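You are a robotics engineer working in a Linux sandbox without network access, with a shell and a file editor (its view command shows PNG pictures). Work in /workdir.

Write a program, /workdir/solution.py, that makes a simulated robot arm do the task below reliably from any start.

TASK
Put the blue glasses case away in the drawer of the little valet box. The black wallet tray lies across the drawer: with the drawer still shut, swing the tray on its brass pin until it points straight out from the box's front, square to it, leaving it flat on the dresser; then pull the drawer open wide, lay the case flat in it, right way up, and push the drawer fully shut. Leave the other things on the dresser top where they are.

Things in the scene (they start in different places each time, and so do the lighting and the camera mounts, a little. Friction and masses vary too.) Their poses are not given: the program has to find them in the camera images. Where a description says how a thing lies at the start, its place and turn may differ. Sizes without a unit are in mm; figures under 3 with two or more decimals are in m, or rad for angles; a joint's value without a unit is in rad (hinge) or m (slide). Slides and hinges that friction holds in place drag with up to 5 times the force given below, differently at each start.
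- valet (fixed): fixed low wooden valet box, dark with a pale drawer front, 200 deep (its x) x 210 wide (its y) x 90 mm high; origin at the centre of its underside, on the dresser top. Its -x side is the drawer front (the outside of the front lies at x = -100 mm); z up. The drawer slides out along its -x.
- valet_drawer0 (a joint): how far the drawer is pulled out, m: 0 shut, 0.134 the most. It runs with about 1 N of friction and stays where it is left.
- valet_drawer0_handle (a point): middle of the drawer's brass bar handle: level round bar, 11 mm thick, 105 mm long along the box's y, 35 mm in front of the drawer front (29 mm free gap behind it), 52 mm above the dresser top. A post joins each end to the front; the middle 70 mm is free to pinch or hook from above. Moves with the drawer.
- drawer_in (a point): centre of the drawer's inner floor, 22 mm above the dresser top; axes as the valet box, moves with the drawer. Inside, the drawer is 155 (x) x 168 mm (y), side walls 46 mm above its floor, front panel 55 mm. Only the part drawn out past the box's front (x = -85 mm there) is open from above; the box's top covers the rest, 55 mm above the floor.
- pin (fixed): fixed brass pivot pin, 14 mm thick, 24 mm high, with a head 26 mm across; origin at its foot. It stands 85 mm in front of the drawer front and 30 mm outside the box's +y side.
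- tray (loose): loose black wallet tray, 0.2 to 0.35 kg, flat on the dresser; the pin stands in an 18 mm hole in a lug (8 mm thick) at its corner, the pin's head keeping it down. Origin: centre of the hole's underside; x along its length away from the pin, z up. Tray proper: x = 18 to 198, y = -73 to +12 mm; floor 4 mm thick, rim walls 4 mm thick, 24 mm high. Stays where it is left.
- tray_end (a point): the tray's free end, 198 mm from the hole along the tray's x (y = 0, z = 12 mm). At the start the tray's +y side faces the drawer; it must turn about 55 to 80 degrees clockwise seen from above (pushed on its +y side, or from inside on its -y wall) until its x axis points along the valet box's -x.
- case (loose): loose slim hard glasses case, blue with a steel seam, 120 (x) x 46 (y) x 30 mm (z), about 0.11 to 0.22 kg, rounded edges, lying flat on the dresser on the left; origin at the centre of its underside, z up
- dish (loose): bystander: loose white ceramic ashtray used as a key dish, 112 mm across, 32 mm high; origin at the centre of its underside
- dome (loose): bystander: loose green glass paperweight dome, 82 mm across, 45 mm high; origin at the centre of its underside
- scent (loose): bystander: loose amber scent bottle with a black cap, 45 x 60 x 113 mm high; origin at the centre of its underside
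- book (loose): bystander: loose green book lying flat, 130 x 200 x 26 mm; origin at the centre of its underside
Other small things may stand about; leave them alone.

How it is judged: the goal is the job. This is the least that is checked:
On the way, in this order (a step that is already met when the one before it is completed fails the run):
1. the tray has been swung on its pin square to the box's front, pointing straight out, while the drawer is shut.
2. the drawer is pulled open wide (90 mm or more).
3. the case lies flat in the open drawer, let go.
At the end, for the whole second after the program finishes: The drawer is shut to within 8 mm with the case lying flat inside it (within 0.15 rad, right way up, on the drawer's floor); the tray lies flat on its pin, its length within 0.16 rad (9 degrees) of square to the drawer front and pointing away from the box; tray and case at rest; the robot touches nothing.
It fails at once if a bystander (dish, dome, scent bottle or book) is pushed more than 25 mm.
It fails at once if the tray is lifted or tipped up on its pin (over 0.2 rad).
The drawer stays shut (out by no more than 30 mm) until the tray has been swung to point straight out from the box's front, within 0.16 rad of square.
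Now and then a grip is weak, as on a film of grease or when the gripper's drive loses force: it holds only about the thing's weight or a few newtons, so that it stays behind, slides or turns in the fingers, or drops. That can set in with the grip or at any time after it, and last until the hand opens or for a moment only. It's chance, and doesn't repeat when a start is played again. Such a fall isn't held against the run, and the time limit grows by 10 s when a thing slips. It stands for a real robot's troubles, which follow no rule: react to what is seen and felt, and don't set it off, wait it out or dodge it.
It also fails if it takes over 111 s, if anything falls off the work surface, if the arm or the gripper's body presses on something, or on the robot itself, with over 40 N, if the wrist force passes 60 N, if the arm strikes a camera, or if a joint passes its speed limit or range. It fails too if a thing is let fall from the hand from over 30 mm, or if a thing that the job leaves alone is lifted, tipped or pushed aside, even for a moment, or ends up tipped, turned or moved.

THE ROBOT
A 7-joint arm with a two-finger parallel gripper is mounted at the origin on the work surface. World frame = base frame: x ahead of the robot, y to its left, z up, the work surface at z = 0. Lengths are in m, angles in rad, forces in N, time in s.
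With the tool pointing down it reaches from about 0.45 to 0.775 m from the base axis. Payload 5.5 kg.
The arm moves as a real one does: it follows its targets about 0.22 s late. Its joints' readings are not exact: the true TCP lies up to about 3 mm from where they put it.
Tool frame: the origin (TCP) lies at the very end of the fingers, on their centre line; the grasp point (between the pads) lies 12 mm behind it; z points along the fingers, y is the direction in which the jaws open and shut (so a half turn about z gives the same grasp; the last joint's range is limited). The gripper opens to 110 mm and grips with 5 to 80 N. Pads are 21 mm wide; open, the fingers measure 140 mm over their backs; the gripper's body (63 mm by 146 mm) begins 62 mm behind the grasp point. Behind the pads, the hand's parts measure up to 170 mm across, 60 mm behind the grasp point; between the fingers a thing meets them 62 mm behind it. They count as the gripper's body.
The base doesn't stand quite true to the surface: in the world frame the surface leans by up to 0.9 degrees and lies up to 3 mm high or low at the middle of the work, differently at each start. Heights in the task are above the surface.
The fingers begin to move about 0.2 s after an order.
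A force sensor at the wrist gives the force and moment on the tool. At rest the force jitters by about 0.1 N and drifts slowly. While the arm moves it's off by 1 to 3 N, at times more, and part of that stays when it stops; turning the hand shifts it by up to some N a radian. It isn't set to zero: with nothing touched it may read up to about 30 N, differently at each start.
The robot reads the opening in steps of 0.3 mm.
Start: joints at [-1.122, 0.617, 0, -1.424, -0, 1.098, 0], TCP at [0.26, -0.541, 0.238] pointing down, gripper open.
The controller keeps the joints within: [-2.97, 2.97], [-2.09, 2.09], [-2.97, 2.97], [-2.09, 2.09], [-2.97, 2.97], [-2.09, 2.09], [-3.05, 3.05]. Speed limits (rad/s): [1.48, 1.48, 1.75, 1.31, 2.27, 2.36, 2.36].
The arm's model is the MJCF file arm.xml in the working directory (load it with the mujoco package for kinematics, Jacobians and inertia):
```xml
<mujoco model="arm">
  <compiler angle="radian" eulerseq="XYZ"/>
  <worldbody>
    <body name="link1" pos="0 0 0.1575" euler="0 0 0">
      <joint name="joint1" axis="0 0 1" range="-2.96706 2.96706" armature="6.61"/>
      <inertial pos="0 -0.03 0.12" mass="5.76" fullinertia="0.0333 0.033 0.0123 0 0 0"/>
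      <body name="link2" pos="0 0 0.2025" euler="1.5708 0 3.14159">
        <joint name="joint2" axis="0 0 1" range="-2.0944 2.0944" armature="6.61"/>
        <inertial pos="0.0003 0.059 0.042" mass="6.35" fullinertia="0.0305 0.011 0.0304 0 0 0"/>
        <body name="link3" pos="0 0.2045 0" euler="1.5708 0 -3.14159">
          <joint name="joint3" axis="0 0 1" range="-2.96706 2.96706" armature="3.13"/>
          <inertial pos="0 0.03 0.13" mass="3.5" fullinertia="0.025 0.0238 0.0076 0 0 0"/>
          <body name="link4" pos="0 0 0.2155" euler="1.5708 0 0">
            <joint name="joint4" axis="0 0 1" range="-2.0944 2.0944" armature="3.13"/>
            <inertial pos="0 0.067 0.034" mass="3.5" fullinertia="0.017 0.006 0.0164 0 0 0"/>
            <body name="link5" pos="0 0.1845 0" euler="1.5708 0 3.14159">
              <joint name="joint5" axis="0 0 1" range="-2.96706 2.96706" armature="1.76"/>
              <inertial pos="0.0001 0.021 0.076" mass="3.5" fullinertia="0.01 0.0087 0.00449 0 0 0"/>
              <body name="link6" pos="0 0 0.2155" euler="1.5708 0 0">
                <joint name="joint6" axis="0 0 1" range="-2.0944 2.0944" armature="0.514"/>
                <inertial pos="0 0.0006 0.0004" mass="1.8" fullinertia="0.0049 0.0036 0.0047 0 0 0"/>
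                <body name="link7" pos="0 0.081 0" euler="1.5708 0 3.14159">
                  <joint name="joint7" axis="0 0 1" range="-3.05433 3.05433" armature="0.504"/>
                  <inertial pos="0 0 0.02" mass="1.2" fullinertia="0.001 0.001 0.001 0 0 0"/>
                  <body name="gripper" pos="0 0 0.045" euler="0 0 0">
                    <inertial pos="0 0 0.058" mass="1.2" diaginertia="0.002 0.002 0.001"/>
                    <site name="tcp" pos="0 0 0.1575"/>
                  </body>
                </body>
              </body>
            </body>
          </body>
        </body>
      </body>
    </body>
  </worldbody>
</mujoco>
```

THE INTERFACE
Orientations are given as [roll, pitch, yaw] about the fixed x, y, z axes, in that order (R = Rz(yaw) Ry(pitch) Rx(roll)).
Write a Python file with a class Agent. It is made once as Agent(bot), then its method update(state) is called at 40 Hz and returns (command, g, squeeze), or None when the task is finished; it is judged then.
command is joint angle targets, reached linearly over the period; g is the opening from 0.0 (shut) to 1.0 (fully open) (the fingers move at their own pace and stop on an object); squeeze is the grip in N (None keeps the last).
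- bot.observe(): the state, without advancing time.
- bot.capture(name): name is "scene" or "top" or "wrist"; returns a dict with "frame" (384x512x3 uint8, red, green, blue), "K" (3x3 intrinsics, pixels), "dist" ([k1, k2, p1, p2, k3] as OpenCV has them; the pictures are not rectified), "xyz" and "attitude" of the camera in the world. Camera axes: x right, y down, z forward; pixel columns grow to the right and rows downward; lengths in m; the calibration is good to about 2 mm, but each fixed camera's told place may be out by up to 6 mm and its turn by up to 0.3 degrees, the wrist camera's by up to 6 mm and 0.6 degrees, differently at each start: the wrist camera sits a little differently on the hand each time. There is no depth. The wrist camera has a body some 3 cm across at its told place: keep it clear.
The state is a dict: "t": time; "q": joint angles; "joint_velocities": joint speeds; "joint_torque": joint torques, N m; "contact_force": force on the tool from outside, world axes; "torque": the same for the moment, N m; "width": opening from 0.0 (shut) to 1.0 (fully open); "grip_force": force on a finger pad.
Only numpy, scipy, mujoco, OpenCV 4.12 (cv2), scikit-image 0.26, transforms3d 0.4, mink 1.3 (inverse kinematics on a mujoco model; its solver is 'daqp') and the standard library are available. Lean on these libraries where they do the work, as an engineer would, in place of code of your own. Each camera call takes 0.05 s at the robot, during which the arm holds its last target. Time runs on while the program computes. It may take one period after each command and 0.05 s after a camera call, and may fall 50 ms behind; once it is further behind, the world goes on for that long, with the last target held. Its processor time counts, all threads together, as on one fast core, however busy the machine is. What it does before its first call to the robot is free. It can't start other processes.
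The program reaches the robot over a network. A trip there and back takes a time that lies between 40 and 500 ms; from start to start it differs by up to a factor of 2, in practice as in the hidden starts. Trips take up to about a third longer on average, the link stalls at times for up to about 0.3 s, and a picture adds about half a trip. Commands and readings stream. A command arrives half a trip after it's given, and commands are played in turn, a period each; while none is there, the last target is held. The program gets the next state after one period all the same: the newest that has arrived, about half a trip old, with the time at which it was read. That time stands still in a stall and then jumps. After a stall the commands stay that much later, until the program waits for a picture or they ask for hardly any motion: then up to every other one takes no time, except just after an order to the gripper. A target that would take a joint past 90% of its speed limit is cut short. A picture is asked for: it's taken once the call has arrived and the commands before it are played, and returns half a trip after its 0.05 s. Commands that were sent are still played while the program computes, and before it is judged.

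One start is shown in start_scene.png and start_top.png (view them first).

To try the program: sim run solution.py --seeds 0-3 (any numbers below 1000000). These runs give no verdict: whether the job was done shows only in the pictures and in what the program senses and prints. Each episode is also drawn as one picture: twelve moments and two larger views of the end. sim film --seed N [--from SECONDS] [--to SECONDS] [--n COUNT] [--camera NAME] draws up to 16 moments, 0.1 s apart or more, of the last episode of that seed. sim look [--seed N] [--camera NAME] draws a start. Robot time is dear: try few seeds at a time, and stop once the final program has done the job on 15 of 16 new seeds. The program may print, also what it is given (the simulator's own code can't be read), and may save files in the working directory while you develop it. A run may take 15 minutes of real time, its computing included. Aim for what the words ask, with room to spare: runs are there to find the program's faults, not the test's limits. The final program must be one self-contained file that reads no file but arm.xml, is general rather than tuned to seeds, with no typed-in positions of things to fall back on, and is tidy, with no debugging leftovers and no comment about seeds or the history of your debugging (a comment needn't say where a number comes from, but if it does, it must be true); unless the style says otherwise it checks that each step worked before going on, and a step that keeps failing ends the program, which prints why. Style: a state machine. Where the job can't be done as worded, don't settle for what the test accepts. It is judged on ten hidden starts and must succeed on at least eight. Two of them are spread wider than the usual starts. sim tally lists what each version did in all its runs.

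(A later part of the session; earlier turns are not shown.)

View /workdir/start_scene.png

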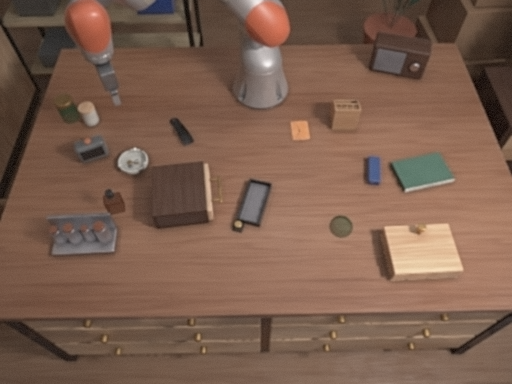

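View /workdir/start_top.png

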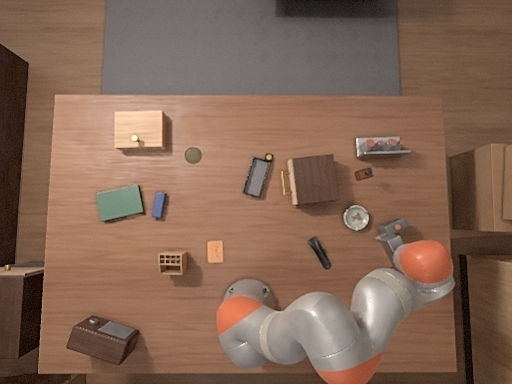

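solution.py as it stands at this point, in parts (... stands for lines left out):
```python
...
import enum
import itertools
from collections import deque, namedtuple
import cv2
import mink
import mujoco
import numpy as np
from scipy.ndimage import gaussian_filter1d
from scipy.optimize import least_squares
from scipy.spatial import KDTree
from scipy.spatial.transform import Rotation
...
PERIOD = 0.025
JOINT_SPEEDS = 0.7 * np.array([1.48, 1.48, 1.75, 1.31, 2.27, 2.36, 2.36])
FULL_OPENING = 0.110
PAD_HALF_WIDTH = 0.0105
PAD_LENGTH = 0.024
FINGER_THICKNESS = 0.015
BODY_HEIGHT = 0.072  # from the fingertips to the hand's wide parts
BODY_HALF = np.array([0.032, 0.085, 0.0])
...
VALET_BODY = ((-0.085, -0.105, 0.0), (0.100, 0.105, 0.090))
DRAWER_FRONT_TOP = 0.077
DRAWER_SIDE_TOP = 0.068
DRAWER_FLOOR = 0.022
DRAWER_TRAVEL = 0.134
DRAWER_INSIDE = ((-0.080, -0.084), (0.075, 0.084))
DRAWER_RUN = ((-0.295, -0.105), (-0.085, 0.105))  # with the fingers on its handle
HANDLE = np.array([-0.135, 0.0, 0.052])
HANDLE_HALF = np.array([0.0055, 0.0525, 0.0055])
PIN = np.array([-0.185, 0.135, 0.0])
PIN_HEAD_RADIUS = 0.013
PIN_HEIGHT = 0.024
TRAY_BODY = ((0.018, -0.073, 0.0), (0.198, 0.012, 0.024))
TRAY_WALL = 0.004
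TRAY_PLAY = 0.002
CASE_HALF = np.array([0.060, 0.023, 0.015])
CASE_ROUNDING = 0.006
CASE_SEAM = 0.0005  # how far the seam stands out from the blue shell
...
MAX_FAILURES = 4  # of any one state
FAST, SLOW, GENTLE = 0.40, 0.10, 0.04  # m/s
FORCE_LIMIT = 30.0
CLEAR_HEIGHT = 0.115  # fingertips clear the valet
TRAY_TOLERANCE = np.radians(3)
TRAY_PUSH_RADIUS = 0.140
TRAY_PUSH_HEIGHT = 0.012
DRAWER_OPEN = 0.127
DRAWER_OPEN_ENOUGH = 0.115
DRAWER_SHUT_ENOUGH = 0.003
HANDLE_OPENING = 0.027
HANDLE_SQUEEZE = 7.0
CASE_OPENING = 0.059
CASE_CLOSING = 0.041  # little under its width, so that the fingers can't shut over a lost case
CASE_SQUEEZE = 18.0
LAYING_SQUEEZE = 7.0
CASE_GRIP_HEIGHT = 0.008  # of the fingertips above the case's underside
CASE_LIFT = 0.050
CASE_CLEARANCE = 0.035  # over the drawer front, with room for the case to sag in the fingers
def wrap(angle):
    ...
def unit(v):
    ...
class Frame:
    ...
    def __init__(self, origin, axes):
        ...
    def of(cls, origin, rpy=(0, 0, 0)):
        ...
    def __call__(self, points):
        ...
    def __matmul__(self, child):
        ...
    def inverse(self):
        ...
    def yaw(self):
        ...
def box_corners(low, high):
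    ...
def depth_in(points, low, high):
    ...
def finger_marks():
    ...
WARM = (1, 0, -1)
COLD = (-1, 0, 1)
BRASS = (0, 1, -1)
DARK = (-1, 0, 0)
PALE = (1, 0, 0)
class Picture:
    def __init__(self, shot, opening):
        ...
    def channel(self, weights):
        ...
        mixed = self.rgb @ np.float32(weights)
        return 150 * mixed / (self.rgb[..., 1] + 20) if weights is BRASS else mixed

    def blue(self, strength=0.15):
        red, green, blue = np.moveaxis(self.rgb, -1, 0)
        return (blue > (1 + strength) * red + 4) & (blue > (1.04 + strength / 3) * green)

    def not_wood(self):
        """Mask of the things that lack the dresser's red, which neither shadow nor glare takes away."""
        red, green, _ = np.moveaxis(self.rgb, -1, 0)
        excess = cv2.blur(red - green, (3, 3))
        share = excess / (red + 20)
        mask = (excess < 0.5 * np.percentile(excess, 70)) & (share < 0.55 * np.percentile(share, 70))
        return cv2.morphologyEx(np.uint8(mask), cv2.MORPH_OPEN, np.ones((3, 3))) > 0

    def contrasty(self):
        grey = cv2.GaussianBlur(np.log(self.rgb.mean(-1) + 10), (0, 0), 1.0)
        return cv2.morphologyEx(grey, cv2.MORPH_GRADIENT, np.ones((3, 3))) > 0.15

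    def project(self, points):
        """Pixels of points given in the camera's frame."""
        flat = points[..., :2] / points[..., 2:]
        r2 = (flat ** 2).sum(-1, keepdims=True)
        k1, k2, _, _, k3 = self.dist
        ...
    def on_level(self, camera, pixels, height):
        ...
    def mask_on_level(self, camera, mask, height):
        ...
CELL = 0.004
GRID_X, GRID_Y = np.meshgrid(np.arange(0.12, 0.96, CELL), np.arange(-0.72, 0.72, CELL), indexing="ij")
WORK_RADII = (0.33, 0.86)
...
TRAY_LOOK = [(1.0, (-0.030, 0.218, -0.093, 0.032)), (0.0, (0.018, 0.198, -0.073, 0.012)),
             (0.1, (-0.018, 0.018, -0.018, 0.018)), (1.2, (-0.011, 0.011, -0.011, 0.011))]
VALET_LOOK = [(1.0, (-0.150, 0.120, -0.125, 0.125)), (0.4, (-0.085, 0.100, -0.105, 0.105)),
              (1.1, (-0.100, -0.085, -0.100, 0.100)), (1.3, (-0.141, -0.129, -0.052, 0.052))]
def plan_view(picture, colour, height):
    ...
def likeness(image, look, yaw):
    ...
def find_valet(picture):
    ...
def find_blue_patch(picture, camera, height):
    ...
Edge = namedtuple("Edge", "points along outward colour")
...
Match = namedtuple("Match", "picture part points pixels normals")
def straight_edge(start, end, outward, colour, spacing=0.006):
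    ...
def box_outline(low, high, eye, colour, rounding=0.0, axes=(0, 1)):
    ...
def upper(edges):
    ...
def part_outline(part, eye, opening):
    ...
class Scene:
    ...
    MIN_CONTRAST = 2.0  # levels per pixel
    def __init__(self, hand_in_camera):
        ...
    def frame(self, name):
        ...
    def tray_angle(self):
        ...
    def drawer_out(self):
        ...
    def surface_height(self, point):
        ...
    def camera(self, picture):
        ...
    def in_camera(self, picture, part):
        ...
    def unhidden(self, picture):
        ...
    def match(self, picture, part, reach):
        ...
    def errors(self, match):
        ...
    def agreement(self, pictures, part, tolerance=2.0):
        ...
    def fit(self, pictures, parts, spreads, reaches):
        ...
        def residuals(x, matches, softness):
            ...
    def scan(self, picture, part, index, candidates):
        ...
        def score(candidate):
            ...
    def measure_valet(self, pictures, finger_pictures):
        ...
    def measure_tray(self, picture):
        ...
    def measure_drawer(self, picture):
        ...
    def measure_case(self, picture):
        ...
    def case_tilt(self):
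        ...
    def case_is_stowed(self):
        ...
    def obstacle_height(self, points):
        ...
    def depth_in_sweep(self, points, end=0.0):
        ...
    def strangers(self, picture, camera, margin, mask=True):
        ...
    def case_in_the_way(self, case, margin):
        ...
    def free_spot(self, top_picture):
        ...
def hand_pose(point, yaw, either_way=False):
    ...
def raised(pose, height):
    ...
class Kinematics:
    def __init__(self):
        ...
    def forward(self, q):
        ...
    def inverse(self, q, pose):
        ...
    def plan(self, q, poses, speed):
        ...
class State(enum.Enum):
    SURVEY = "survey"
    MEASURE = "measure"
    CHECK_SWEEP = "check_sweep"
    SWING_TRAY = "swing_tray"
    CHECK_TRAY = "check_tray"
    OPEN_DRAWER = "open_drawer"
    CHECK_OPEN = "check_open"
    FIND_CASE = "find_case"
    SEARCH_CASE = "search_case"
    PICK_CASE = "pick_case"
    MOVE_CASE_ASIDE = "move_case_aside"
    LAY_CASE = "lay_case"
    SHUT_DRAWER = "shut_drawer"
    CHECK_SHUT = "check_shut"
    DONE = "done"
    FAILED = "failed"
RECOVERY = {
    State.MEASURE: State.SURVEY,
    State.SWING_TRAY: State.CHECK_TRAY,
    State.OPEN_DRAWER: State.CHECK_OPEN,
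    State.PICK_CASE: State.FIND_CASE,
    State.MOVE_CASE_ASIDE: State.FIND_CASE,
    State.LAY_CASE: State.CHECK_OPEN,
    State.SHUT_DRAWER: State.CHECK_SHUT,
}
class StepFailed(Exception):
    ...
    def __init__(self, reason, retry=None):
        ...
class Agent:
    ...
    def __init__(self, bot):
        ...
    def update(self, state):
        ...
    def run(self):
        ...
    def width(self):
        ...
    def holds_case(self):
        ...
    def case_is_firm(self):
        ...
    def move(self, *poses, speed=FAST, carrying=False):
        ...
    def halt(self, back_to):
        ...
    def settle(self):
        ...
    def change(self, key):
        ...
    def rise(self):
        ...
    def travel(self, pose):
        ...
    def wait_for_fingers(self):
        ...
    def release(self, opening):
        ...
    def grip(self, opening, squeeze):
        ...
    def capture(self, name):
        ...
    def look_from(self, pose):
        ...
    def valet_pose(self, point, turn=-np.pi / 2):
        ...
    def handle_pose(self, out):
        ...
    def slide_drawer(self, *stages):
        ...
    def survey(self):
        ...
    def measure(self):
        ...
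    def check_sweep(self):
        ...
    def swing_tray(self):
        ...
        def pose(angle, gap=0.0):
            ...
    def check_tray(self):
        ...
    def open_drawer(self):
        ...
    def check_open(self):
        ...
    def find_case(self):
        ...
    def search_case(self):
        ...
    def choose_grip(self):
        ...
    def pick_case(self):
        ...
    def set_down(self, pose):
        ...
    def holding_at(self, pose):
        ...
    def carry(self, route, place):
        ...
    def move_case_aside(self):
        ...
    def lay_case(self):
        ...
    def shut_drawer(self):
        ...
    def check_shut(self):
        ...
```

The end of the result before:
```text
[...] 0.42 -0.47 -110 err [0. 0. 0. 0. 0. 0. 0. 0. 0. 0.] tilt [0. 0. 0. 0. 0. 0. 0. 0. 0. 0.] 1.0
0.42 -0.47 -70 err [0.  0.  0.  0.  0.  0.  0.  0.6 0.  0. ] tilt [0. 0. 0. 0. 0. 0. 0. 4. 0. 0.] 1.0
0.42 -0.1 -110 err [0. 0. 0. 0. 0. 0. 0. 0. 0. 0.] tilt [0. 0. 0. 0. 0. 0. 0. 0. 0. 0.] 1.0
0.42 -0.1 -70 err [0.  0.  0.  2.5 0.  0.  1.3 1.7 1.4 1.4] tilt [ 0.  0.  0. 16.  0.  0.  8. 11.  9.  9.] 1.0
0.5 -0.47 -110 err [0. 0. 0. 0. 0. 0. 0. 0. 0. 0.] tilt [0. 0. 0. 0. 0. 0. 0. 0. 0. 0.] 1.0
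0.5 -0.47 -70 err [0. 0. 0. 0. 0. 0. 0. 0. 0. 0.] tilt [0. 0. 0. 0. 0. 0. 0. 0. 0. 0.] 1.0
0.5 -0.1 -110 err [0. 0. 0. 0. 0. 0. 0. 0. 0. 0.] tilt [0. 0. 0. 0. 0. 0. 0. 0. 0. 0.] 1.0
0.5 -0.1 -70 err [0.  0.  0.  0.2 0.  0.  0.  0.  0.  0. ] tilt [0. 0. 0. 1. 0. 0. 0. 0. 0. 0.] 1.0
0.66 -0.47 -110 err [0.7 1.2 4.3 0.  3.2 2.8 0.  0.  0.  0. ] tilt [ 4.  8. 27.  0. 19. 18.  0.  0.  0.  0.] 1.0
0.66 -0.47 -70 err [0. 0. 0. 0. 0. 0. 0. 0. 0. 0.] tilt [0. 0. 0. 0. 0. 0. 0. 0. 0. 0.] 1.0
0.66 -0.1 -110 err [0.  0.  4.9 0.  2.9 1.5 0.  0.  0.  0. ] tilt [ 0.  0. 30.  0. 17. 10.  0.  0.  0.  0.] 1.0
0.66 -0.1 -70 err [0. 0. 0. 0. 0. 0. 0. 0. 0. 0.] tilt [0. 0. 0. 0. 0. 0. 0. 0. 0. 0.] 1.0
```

```bash
cd /workdir; sim run solution.py --seeds 300-307 | grep -v "printed:"; sim run solution.py --seeds 308-315 | grep -v "printed:"
```

```text
seed 300: ran (58.35 s, 1.56 s of it while the program computed)
  peaks (forces smoothed over 0.04 s; joint_speed as a share of its limit): {'wrist_N': 15.66, 'joint_speed': 0.7}
    Done: tray 0.3 degrees from square, drawer out by 0.3 mm.
seed 301: ran (59.18 s, 1.56 s of it while the program computed)
  peaks (forces smoothed over 0.04 s; joint_speed as a share of its limit): {'wrist_N': 16.41, 'joint_speed': 0.7}
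    Done: tray 0.3 degrees from square, drawer out by 0.3 mm.
seed 302: ran (68.43 s, 1.53 s of it while the program computed)
  peaks (forces smoothed over 0.04 s; joint_speed as a share of its limit): {'wrist_N': 18.39, 'joint_speed': 0.7}
    Done: tray 0.2 degrees from square, drawer out by 0.6 mm.
seed 303: ran (54.26 s, 1.61 s of it while the program computed)
  peaks (forces smoothed over 0.04 s; joint_speed as a share of its limit): {'wrist_N': 18.66, 'joint_speed': 0.69}
    Done: tray 0.4 degrees from square, drawer out by 0.5 mm.
seed 304: ran (56.23 s, 1.48 s of it while the program computed)
  peaks (forces smoothed over 0.04 s; joint_speed as a share of its limit): {'wrist_N': 17.57, 'joint_speed': 0.69}
    Done: tray 0.2 degrees from square, drawer out by 0.4 mm.
seed 305: ran (56.16 s, 1.55 s of it while the program computed)
  peaks (forces smoothed over 0.04 s; joint_speed as a share of its limit): {'wrist_N': 14.58, 'joint_speed': 0.7}
    Done: tray 0.2 degrees from square, drawer out by 0.2 mm.
seed 306: ran (69.18 s, 1.59 s of it while the program computed)
  peaks (forces smoothed over 0.04 s; joint_speed as a share of its limit): {'wrist_N': 18.72, 'joint_speed': 0.69}
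    Done: tray 0.2 degrees from square, drawer out by 0.6 mm.
seed 307: ran (58.68 s, 1.69 s of it while the program computed)
  peaks (forces smoothed over 0.04 s; joint_speed as a share of its limit): {'wrist_N': 17.4, 'joint_speed': 0.7}
    Done: tray 0.4 degrees from square, drawer out by 0.2 mm.
seed 300 drawn, picture: /workdir/pics/film_39_300.png
seed 301 drawn, picture: /workdir/pics/film_39_301.png
seed 302 drawn, picture: /workdir/pics/film_39_302.png
seed 303 drawn, picture: /workdir/pics/film_39_303.png
seed 304 drawn, picture: /workdir/pics/film_39_304.png
seed 305 drawn, picture: /workdir/pics/film_39_305.png
seed 306 drawn, picture: /workdir/pics/film_39_306.png
seed 307 drawn, picture: /workdir/pics/film_39_307.png
8 run
seed 308: ran (56.39 s, 1.5 s of it while the program computed)
  peaks (forces smoothed over 0.04 s; joint_speed as a share of its limit): {'wrist_N': 18.22, 'joint_speed': 0.7}
    Done: tray 0.1 degrees from square, drawer out by 0.4 mm.
seed 309: ran (54.48 s, 1.51 s of it while the program computed)
  peaks (forces smoothed over 0.04 s; joint_speed as a share of its limit): {'wrist_N': 18.47, 'joint_speed': 0.69}
    Done: tray 0.2 degrees from square, drawer out by 0.6 mm.
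seed 310: ran (71.48 s, 1.57 s of it while the program computed)
  peaks (forces smoothed over 0.04 s; joint_speed as a share of its limit): {'wrist_N': 18.25, 'joint_speed': 0.7}
    Done: tray 0.2 degrees from square, drawer out by 0.3 mm.
seed 311: ran (68.76 s, 1.56 s of it while the program computed)
  peaks (forces smoothed over 0.04 s; joint_speed as a share of its limit): {'wrist_N': 19.79, 'joint_speed': 0.7}
    Done: tray 0.2 degrees from square, drawer out by 0.4 mm.
seed 312: ran (59.39 s, 1.44 s of it while the program computed)
  peaks (forces smoothed over 0.04 s; joint_speed as a share of its limit): {'wrist_N': 14.24, 'joint_speed': 0.7}
    Done: tray 0.2 degrees from square, drawer out by 0.4 mm.
seed 313: ran (54.71 s, 1.68 s of it while the program computed)
  peaks (forces smoothed over 0.04 s; joint_speed as a share of its limit): {'wrist_N': 18.32, 'joint_speed': 0.7}
    Done: tray 0.2 degrees from square, drawer out by 0.4 mm.
seed 314: ran (61.03 s, 1.52 s of it while the program computed)
  peaks (forces smoothed over 0.04 s; joint_speed as a share of its limit): {'wrist_N': 15.85, 'joint_speed': 0.7}
    Recovering in pick_case: the case slipped out of the fingers
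    Done: tray 0.3 degrees from square, drawer out by 0.7 mm.
seed 315: ran (56.64 s, 1.59 s of it while the program computed)
  peaks (forces smoothed over 0.04 s; joint_speed as a share of its limit): {'wrist_N': 17.21, 'joint_speed': 0.7}
    Done: tray 0.4 degrees from square, drawer out by 0.1 mm.
seed 308 drawn, picture: /workdir/pics/film_47_308.png
seed 309 drawn, picture: /workdir/pics/film_47_309.png
seed 310 drawn, picture: /workdir/pics/film_47_310.png
seed 311 drawn, picture: /workdir/pics/film_47_311.png
seed 312 drawn, picture: /workdir/pics/film_47_312.png
seed 313 drawn, picture: /workdir/pics/film_47_313.png
seed 314 drawn, picture: /workdir/pics/film_47_314.png
seed 315 drawn, picture: /workdir/pics/film_47_315.png
8 run
```

```bash
cd /workdir; for s in $(seq 300 315); do f=$(sim look --seed $s --camera top | awk '{print $2}'); mv $f looks/fin_$s.png; done; python - <<'E'
import cv2,glob,numpy as np
T=[]
for s in range(300,316):
    F=cv2.imread(glob.glob(f'pics/film_*_{s}.png')[0]);top=cv2.resize(F[675:,600:],(512,384),interpolation=cv2.INTER_AREA);st=cv2.imread(f'looks/fin_{s}.png')
    w=cv2.resize(F[675:,:600],(267,200),interpolation=cv2.INTER_AREA);cv2.putText(w,str(s),(5,195),0,.6,(255,255,255))
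    T.append(np.hstack([st[90:290,80:430],top[90:290,80:430],w]))
cv2.imwrite('a.png',np.vstack([np.hstack(T[k:k+2]) for k in range(0,16,2)]))
E
sim film --seed 314 --from 30 --to 50 --n 16 --camera wrist; sim tally | tail -20
```

View /workdir/a.png

```text
picture: /workdir/pics/part_0_314.png
version 1, dev/grab.py: 2 runs, on seeds 0-1; peak wrist force 0 N, highest fall 0 mm, largest shift of a thing to be left alone 0 mm
version 2, dev/collect.py: 3 runs, on seeds 0-2; peak wrist force 62 N, highest fall 0 mm, largest shift of a thing to be left alone 0 mm
version 3, dev/collect.py: 4 runs, on seeds 0-3; peak wrist force 3 N, highest fall 0 mm, largest shift of a thing to be left alone 0 mm
version 4, dev/run.py: 1 runs, on seeds 1; peak wrist force 21 N, highest fall 0 mm, largest shift of a thing to be left alone 0 mm
version 5, dev/run.py: 4 runs, on seeds 2-5; peak wrist force 22 N, highest fall 0 mm, largest shift of a thing to be left alone 26 mm
version 6, dev/run.py: 5 runs, on seeds 106,110,117,132,148; peak wrist force 20 N, highest fall 0 mm, largest shift of a thing to be left alone 0 mm
version 7, dev/run.py: 8 runs, on seeds 200-207; peak wrist force 24 N, highest fall 1 mm, largest shift of a thing to be left alone 0 mm
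version 8, dev/runA.py: 1 runs, on seeds 201; peak wrist force 17 N, highest fall 9 mm, largest shift of a thing to be left alone 0 mm
version 9, dev/runB.py: 1 runs, on seeds 202; peak wrist force 23 N, highest fall 4 mm, largest shift of a thing to be left alone 0 mm
version 10, dev/runC.py: 1 runs, on seeds 201; peak wrist force 18 N, highest fall 9 mm, largest shift of a thing to be left alone 0 mm
version 11, dev/runD.py: 1 runs, on seeds 201; peak wrist force 17 N, highest fall 12 mm, largest shift of a thing to be left alone 0 mm
version 12, solution.py as it stands: 16 runs, on seeds 300-315; peak wrist force 20 N, highest fall 1 mm, largest shift of a thing to be left alone 16 mm
```

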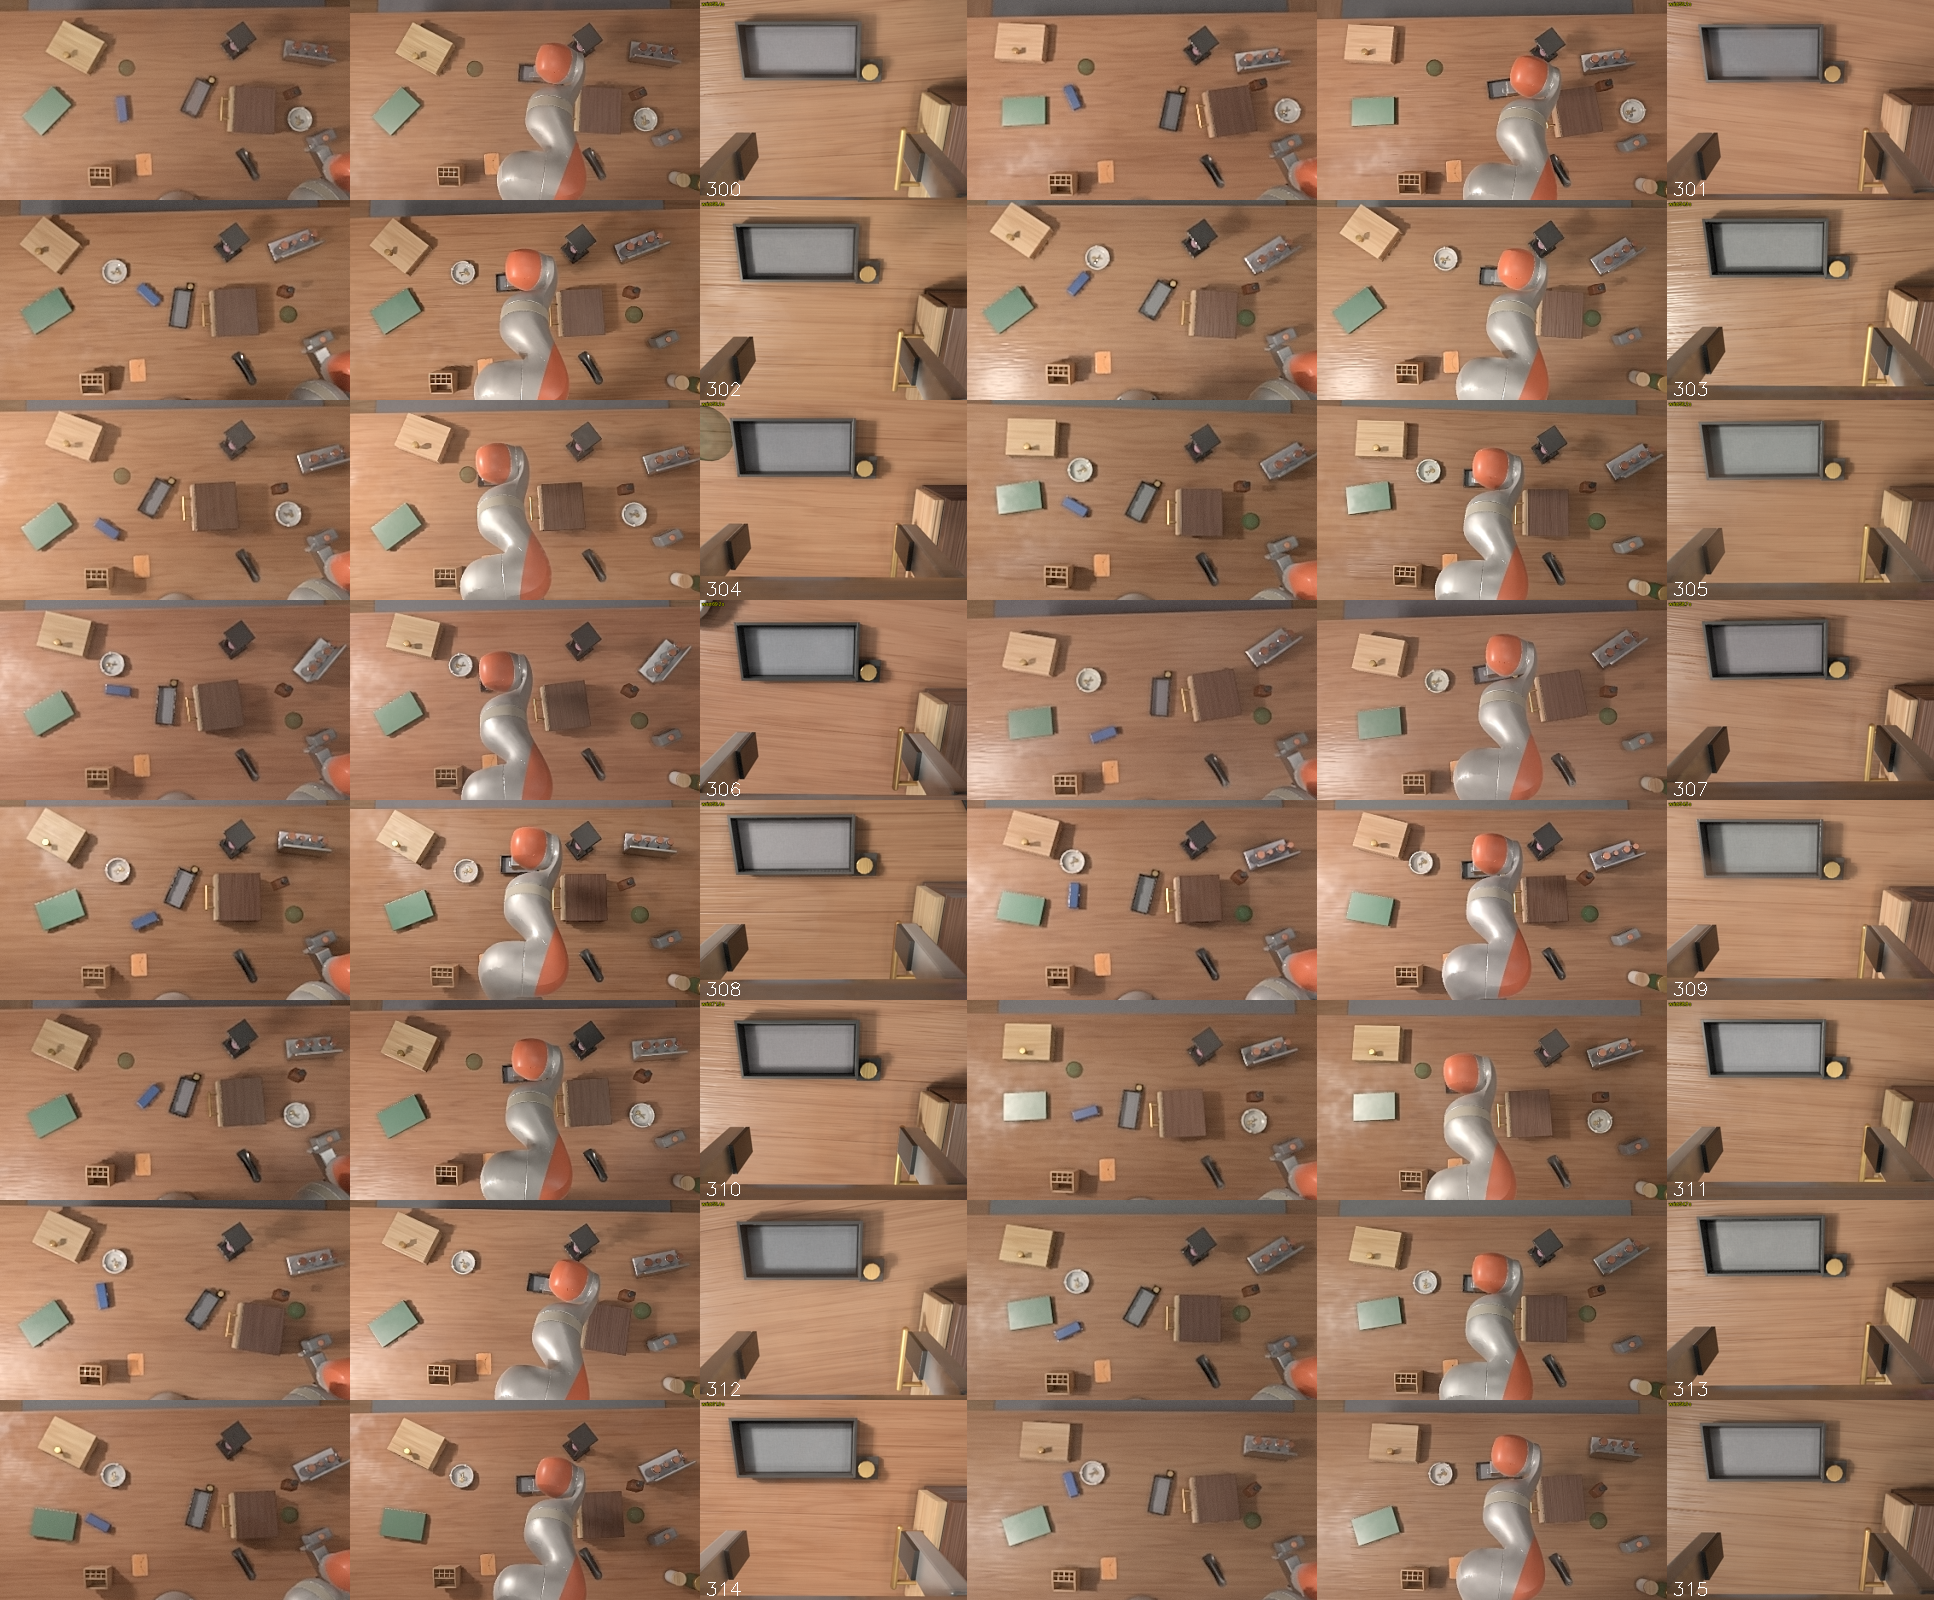

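```bash
cd /workdir; sim film --seed 304 --from 6 --to 17 --n 12 --camera wrist; cat > dev/t8.py <<'E'
import pickle,glob,time,sys
exec(open('solution.py').read())
np.set_printoptions(precision=2,suppress=True,linewidth=160)
D=pickle.load(open(sorted(glob.glob('data/g_*'))[0],'rb'))['top']
ims=[]
for f in sorted(glob.glob('looks/fin_*')):
    D['frame']=cv2.imread(f)[:,:,::-1].copy();p=Picture(D,0)
    v=find_valet(p);c=find_blue_patch(p,p.told,.025);S=Scene(None)
    S.values.update(valet=np.array([*v[:2],0,0,0,v[2]]),tray=np.array([0,0,v[3]]),case=np.array([*c[:2],.015,0,0,c[2]]))
    P=S.strangers(p,p.told,.025);d=S.depth_in_sweep(P);print(f,len(P),(d>-.022).sum(),len(d) and round(d.max()*1e3))
    I=D['frame'][:,:,::-1].copy();J=I.copy();J[p.not_wood()]=(255,0,0);ims.append(cv2.resize(np.hstack([I[130:230,160:290],J[130:230,160:290]]),None,fx=2,fy=2))
    if '304' in f: print(D['frame'][166,188:216:2].T)
cv2.imwrite('b.png',np.vstack([np.hstack(ims[k:k+4]) for k in range(0,16,4)]))
E
python dev/t8.py; ls pics | grep part
```

View /workdir/b.png

```text
picture: /workdir/pics/part_1_304.png
looks/fin_300.png 0 0 0
looks/fin_301.png 0 0 0
looks/fin_302.png 0 0 0
looks/fin_303.png 0 0 0
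looks/fin_304.png 0 0 0
[[197 196 189 137 155 148 148 145 140 143 135 152 183 179]
 [147 148 148 108 132 126 124 120 112 113 102 113 137 131]
 [113 113 113  75  99  93  92  88  81  82  71  81 104  98]]
looks/fin_305.png 0 0 0
looks/fin_306.png 78 6 -18
looks/fin_307.png 0 0 0
looks/fin_308.png 0 0 0
looks/fin_309.png 0 0 0
looks/fin_310.png 0 0 0
looks/fin_311.png 0 0 0
looks/fin_312.png 1 0 -150
looks/fin_313.png 0 0 0
looks/fin_314.png 0 0 0
looks/fin_315.png 0 0 0
part_0_314.png
part_1_304.png
```

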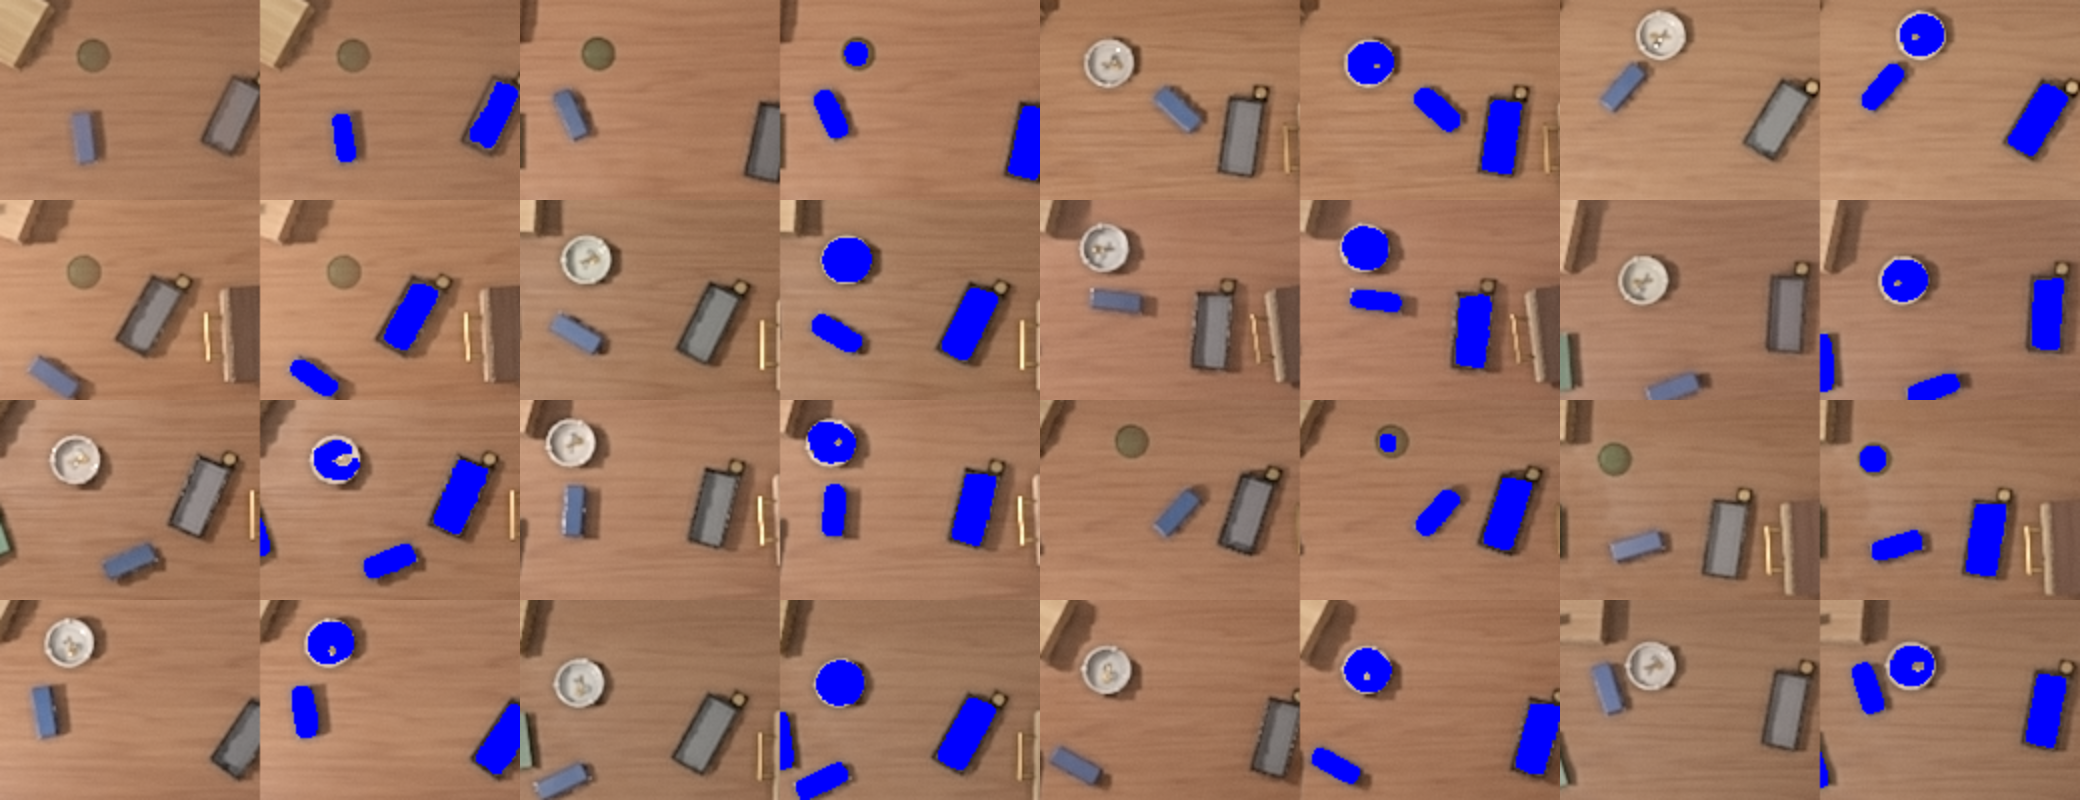

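View /workdir/pics/part_1_304.png

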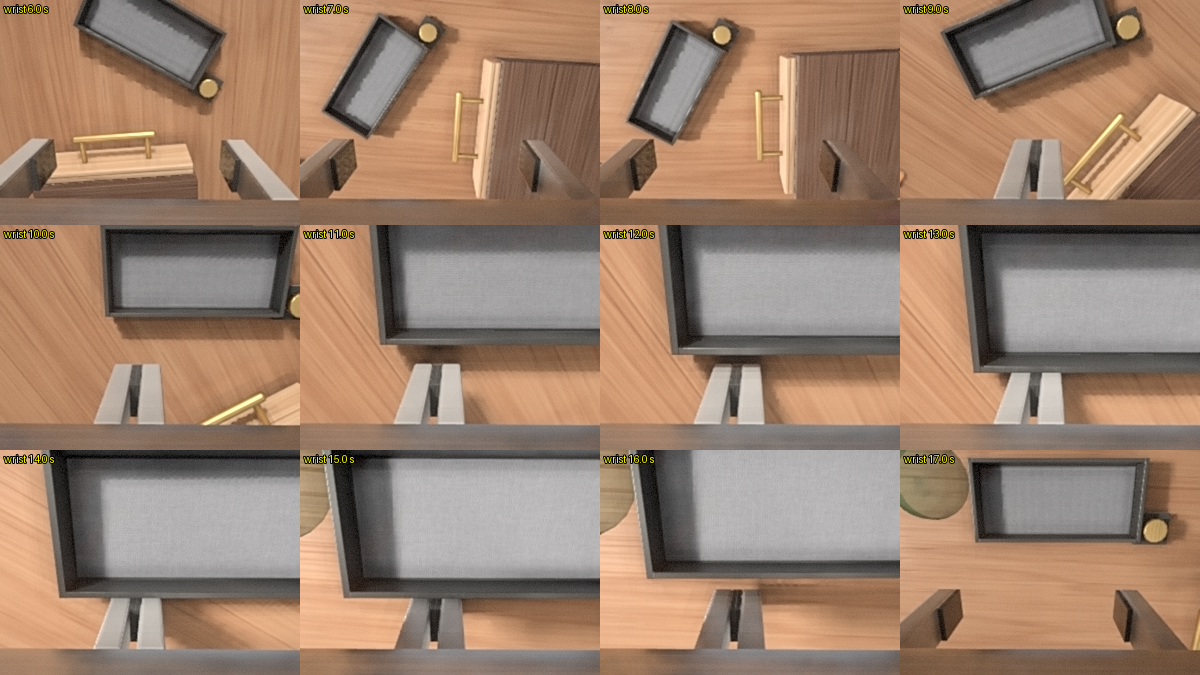

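```bash
cd /workdir; python - <<'E'
s=open('solution.py').read()
a=s.index("    def not_wood");b=s.index("    def contrasty")
s=s[:a]+'''    def not_wood(self):
        """Mask of the things less red than the dresser, the see-through dome among them.

        Shadow lowers only the excess of red over green, and glare only its share; a thing lowers both.
        """
        red, green, _ = np.moveaxis(cv2.blur(self.rgb, (3, 3)), -1, 0)
        excess = red - green
        share = excess / (red + 20)
        mask = (excess < 0.68 * np.percentile(excess, 65)) & (share < 0.80 * np.percentile(share, 65))
        return cv2.morphologyEx(np.uint8(mask), cv2.MORPH_OPEN, np.ones((7, 7))) > 0

'''+s[b:]
open('solution.py','w').write(s)
E
cat > dev/t9.py <<'E'
import pickle,glob,time,sys
exec(open('solution.py').read())
D=pickle.load(open(sorted(glob.glob('data/g_*'))[0],'rb'))['top']
def ov(p):
    I=p.rgb.astype('u1')[:,:,::-1].copy();cv2.drawContours(I,cv2.findContours(np.uint8(p.not_wood()),1,1)[0],-1,(255,0,0));return I
ims=[]
for f in sorted(glob.glob('looks/*')):
    D['frame']=cv2.imread(f)[:,:,::-1].copy();p=Picture(D,0)
    v=find_valet(p);c=find_blue_patch(p,p.told,.025);S=Scene(None)
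    S.values.update(valet=np.array([*v[:2],0,0,0,v[2]]),tray=np.array([0,0,v[3]]),case=np.array([*c[:2],.015,0,0,c[2]]))
    P=S.strangers(p,p.told,.025);d=S.depth_in_sweep(P)
    if (d>-.022).sum()>3 or S.free_spot(p) is None: print(f,(d>-.022).sum(),round(d.max()*1e3),S.free_spot(p))
    ims.append(ov(p)[120:240,130:310])
while len(ims)%11: ims.append(ims[0]*0)
cv2.imwrite('a.png',np.vstack([np.hstack(ims[k:k+11]) for k in range(0,len(ims),11)]))
W=[pickle.load(open(f,'rb'))[0]['frame'] for f in sorted(glob.glob('data/r_*/pic_*sweep.pkl'))+sorted(glob.glob('data/r_*/pic_01*'))[2:19]]
W+=[cv2.resize(cv2.imread(glob.glob(f'pics/film_*_{s}.png')[0])[675:,:600,::-1],(512,384)) for s in (304,5,300)]
W+=[pickle.load(open(sorted(glob.glob(d+'/pic_*find_case.pkl'))[0],'rb'))[0]['frame'] for d in sorted(glob.glob('data/r_*')) if glob.glob(d+'/pic_*find_case.pkl')][:17]
ims=[cv2.resize(ov(Picture({**D,'frame':w},0)),(320,240),interpolation=cv2.INTER_AREA) for w in W]
while len(ims)%6: ims.append(ims[0]*0)
cv2.imwrite('b.png',np.vstack([np.hstack(ims[k:k+6]) for k in range(0,len(ims),6)]))
E
python dev/t9.py
```

View /workdir/a.png

View /workdir/b.png

```text
looks/fin_304.png 31 -8 [0.344 0.368]
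looks/fin_306.png 12 -15 [0.488 0.256]
looks/top_110.png 105 1 [0.472 0.208]
looks/top_115.png 9 -20 [0.44  0.288]
looks/top_116.png 48 -2 [0.52  0.304]
looks/top_117.png 180 14 [0.232 0.384]
looks/top_118.png 285 31 [0.424 0.224]
looks/top_128.png 85 -3 [0.44 0.16]
looks/top_132.png 145 12 [0.536 0.24 ]
looks/top_135.png 31 -12 [0.536 0.352]
looks/top_140.png 49 -9 [0.44  0.288]
looks/top_143.png 94 7 [0.44  0.304]
looks/top_148.png 27 -8 [0.536 0.288]
looks/top_159.png 33 -14 [0.328 0.4  ]
```

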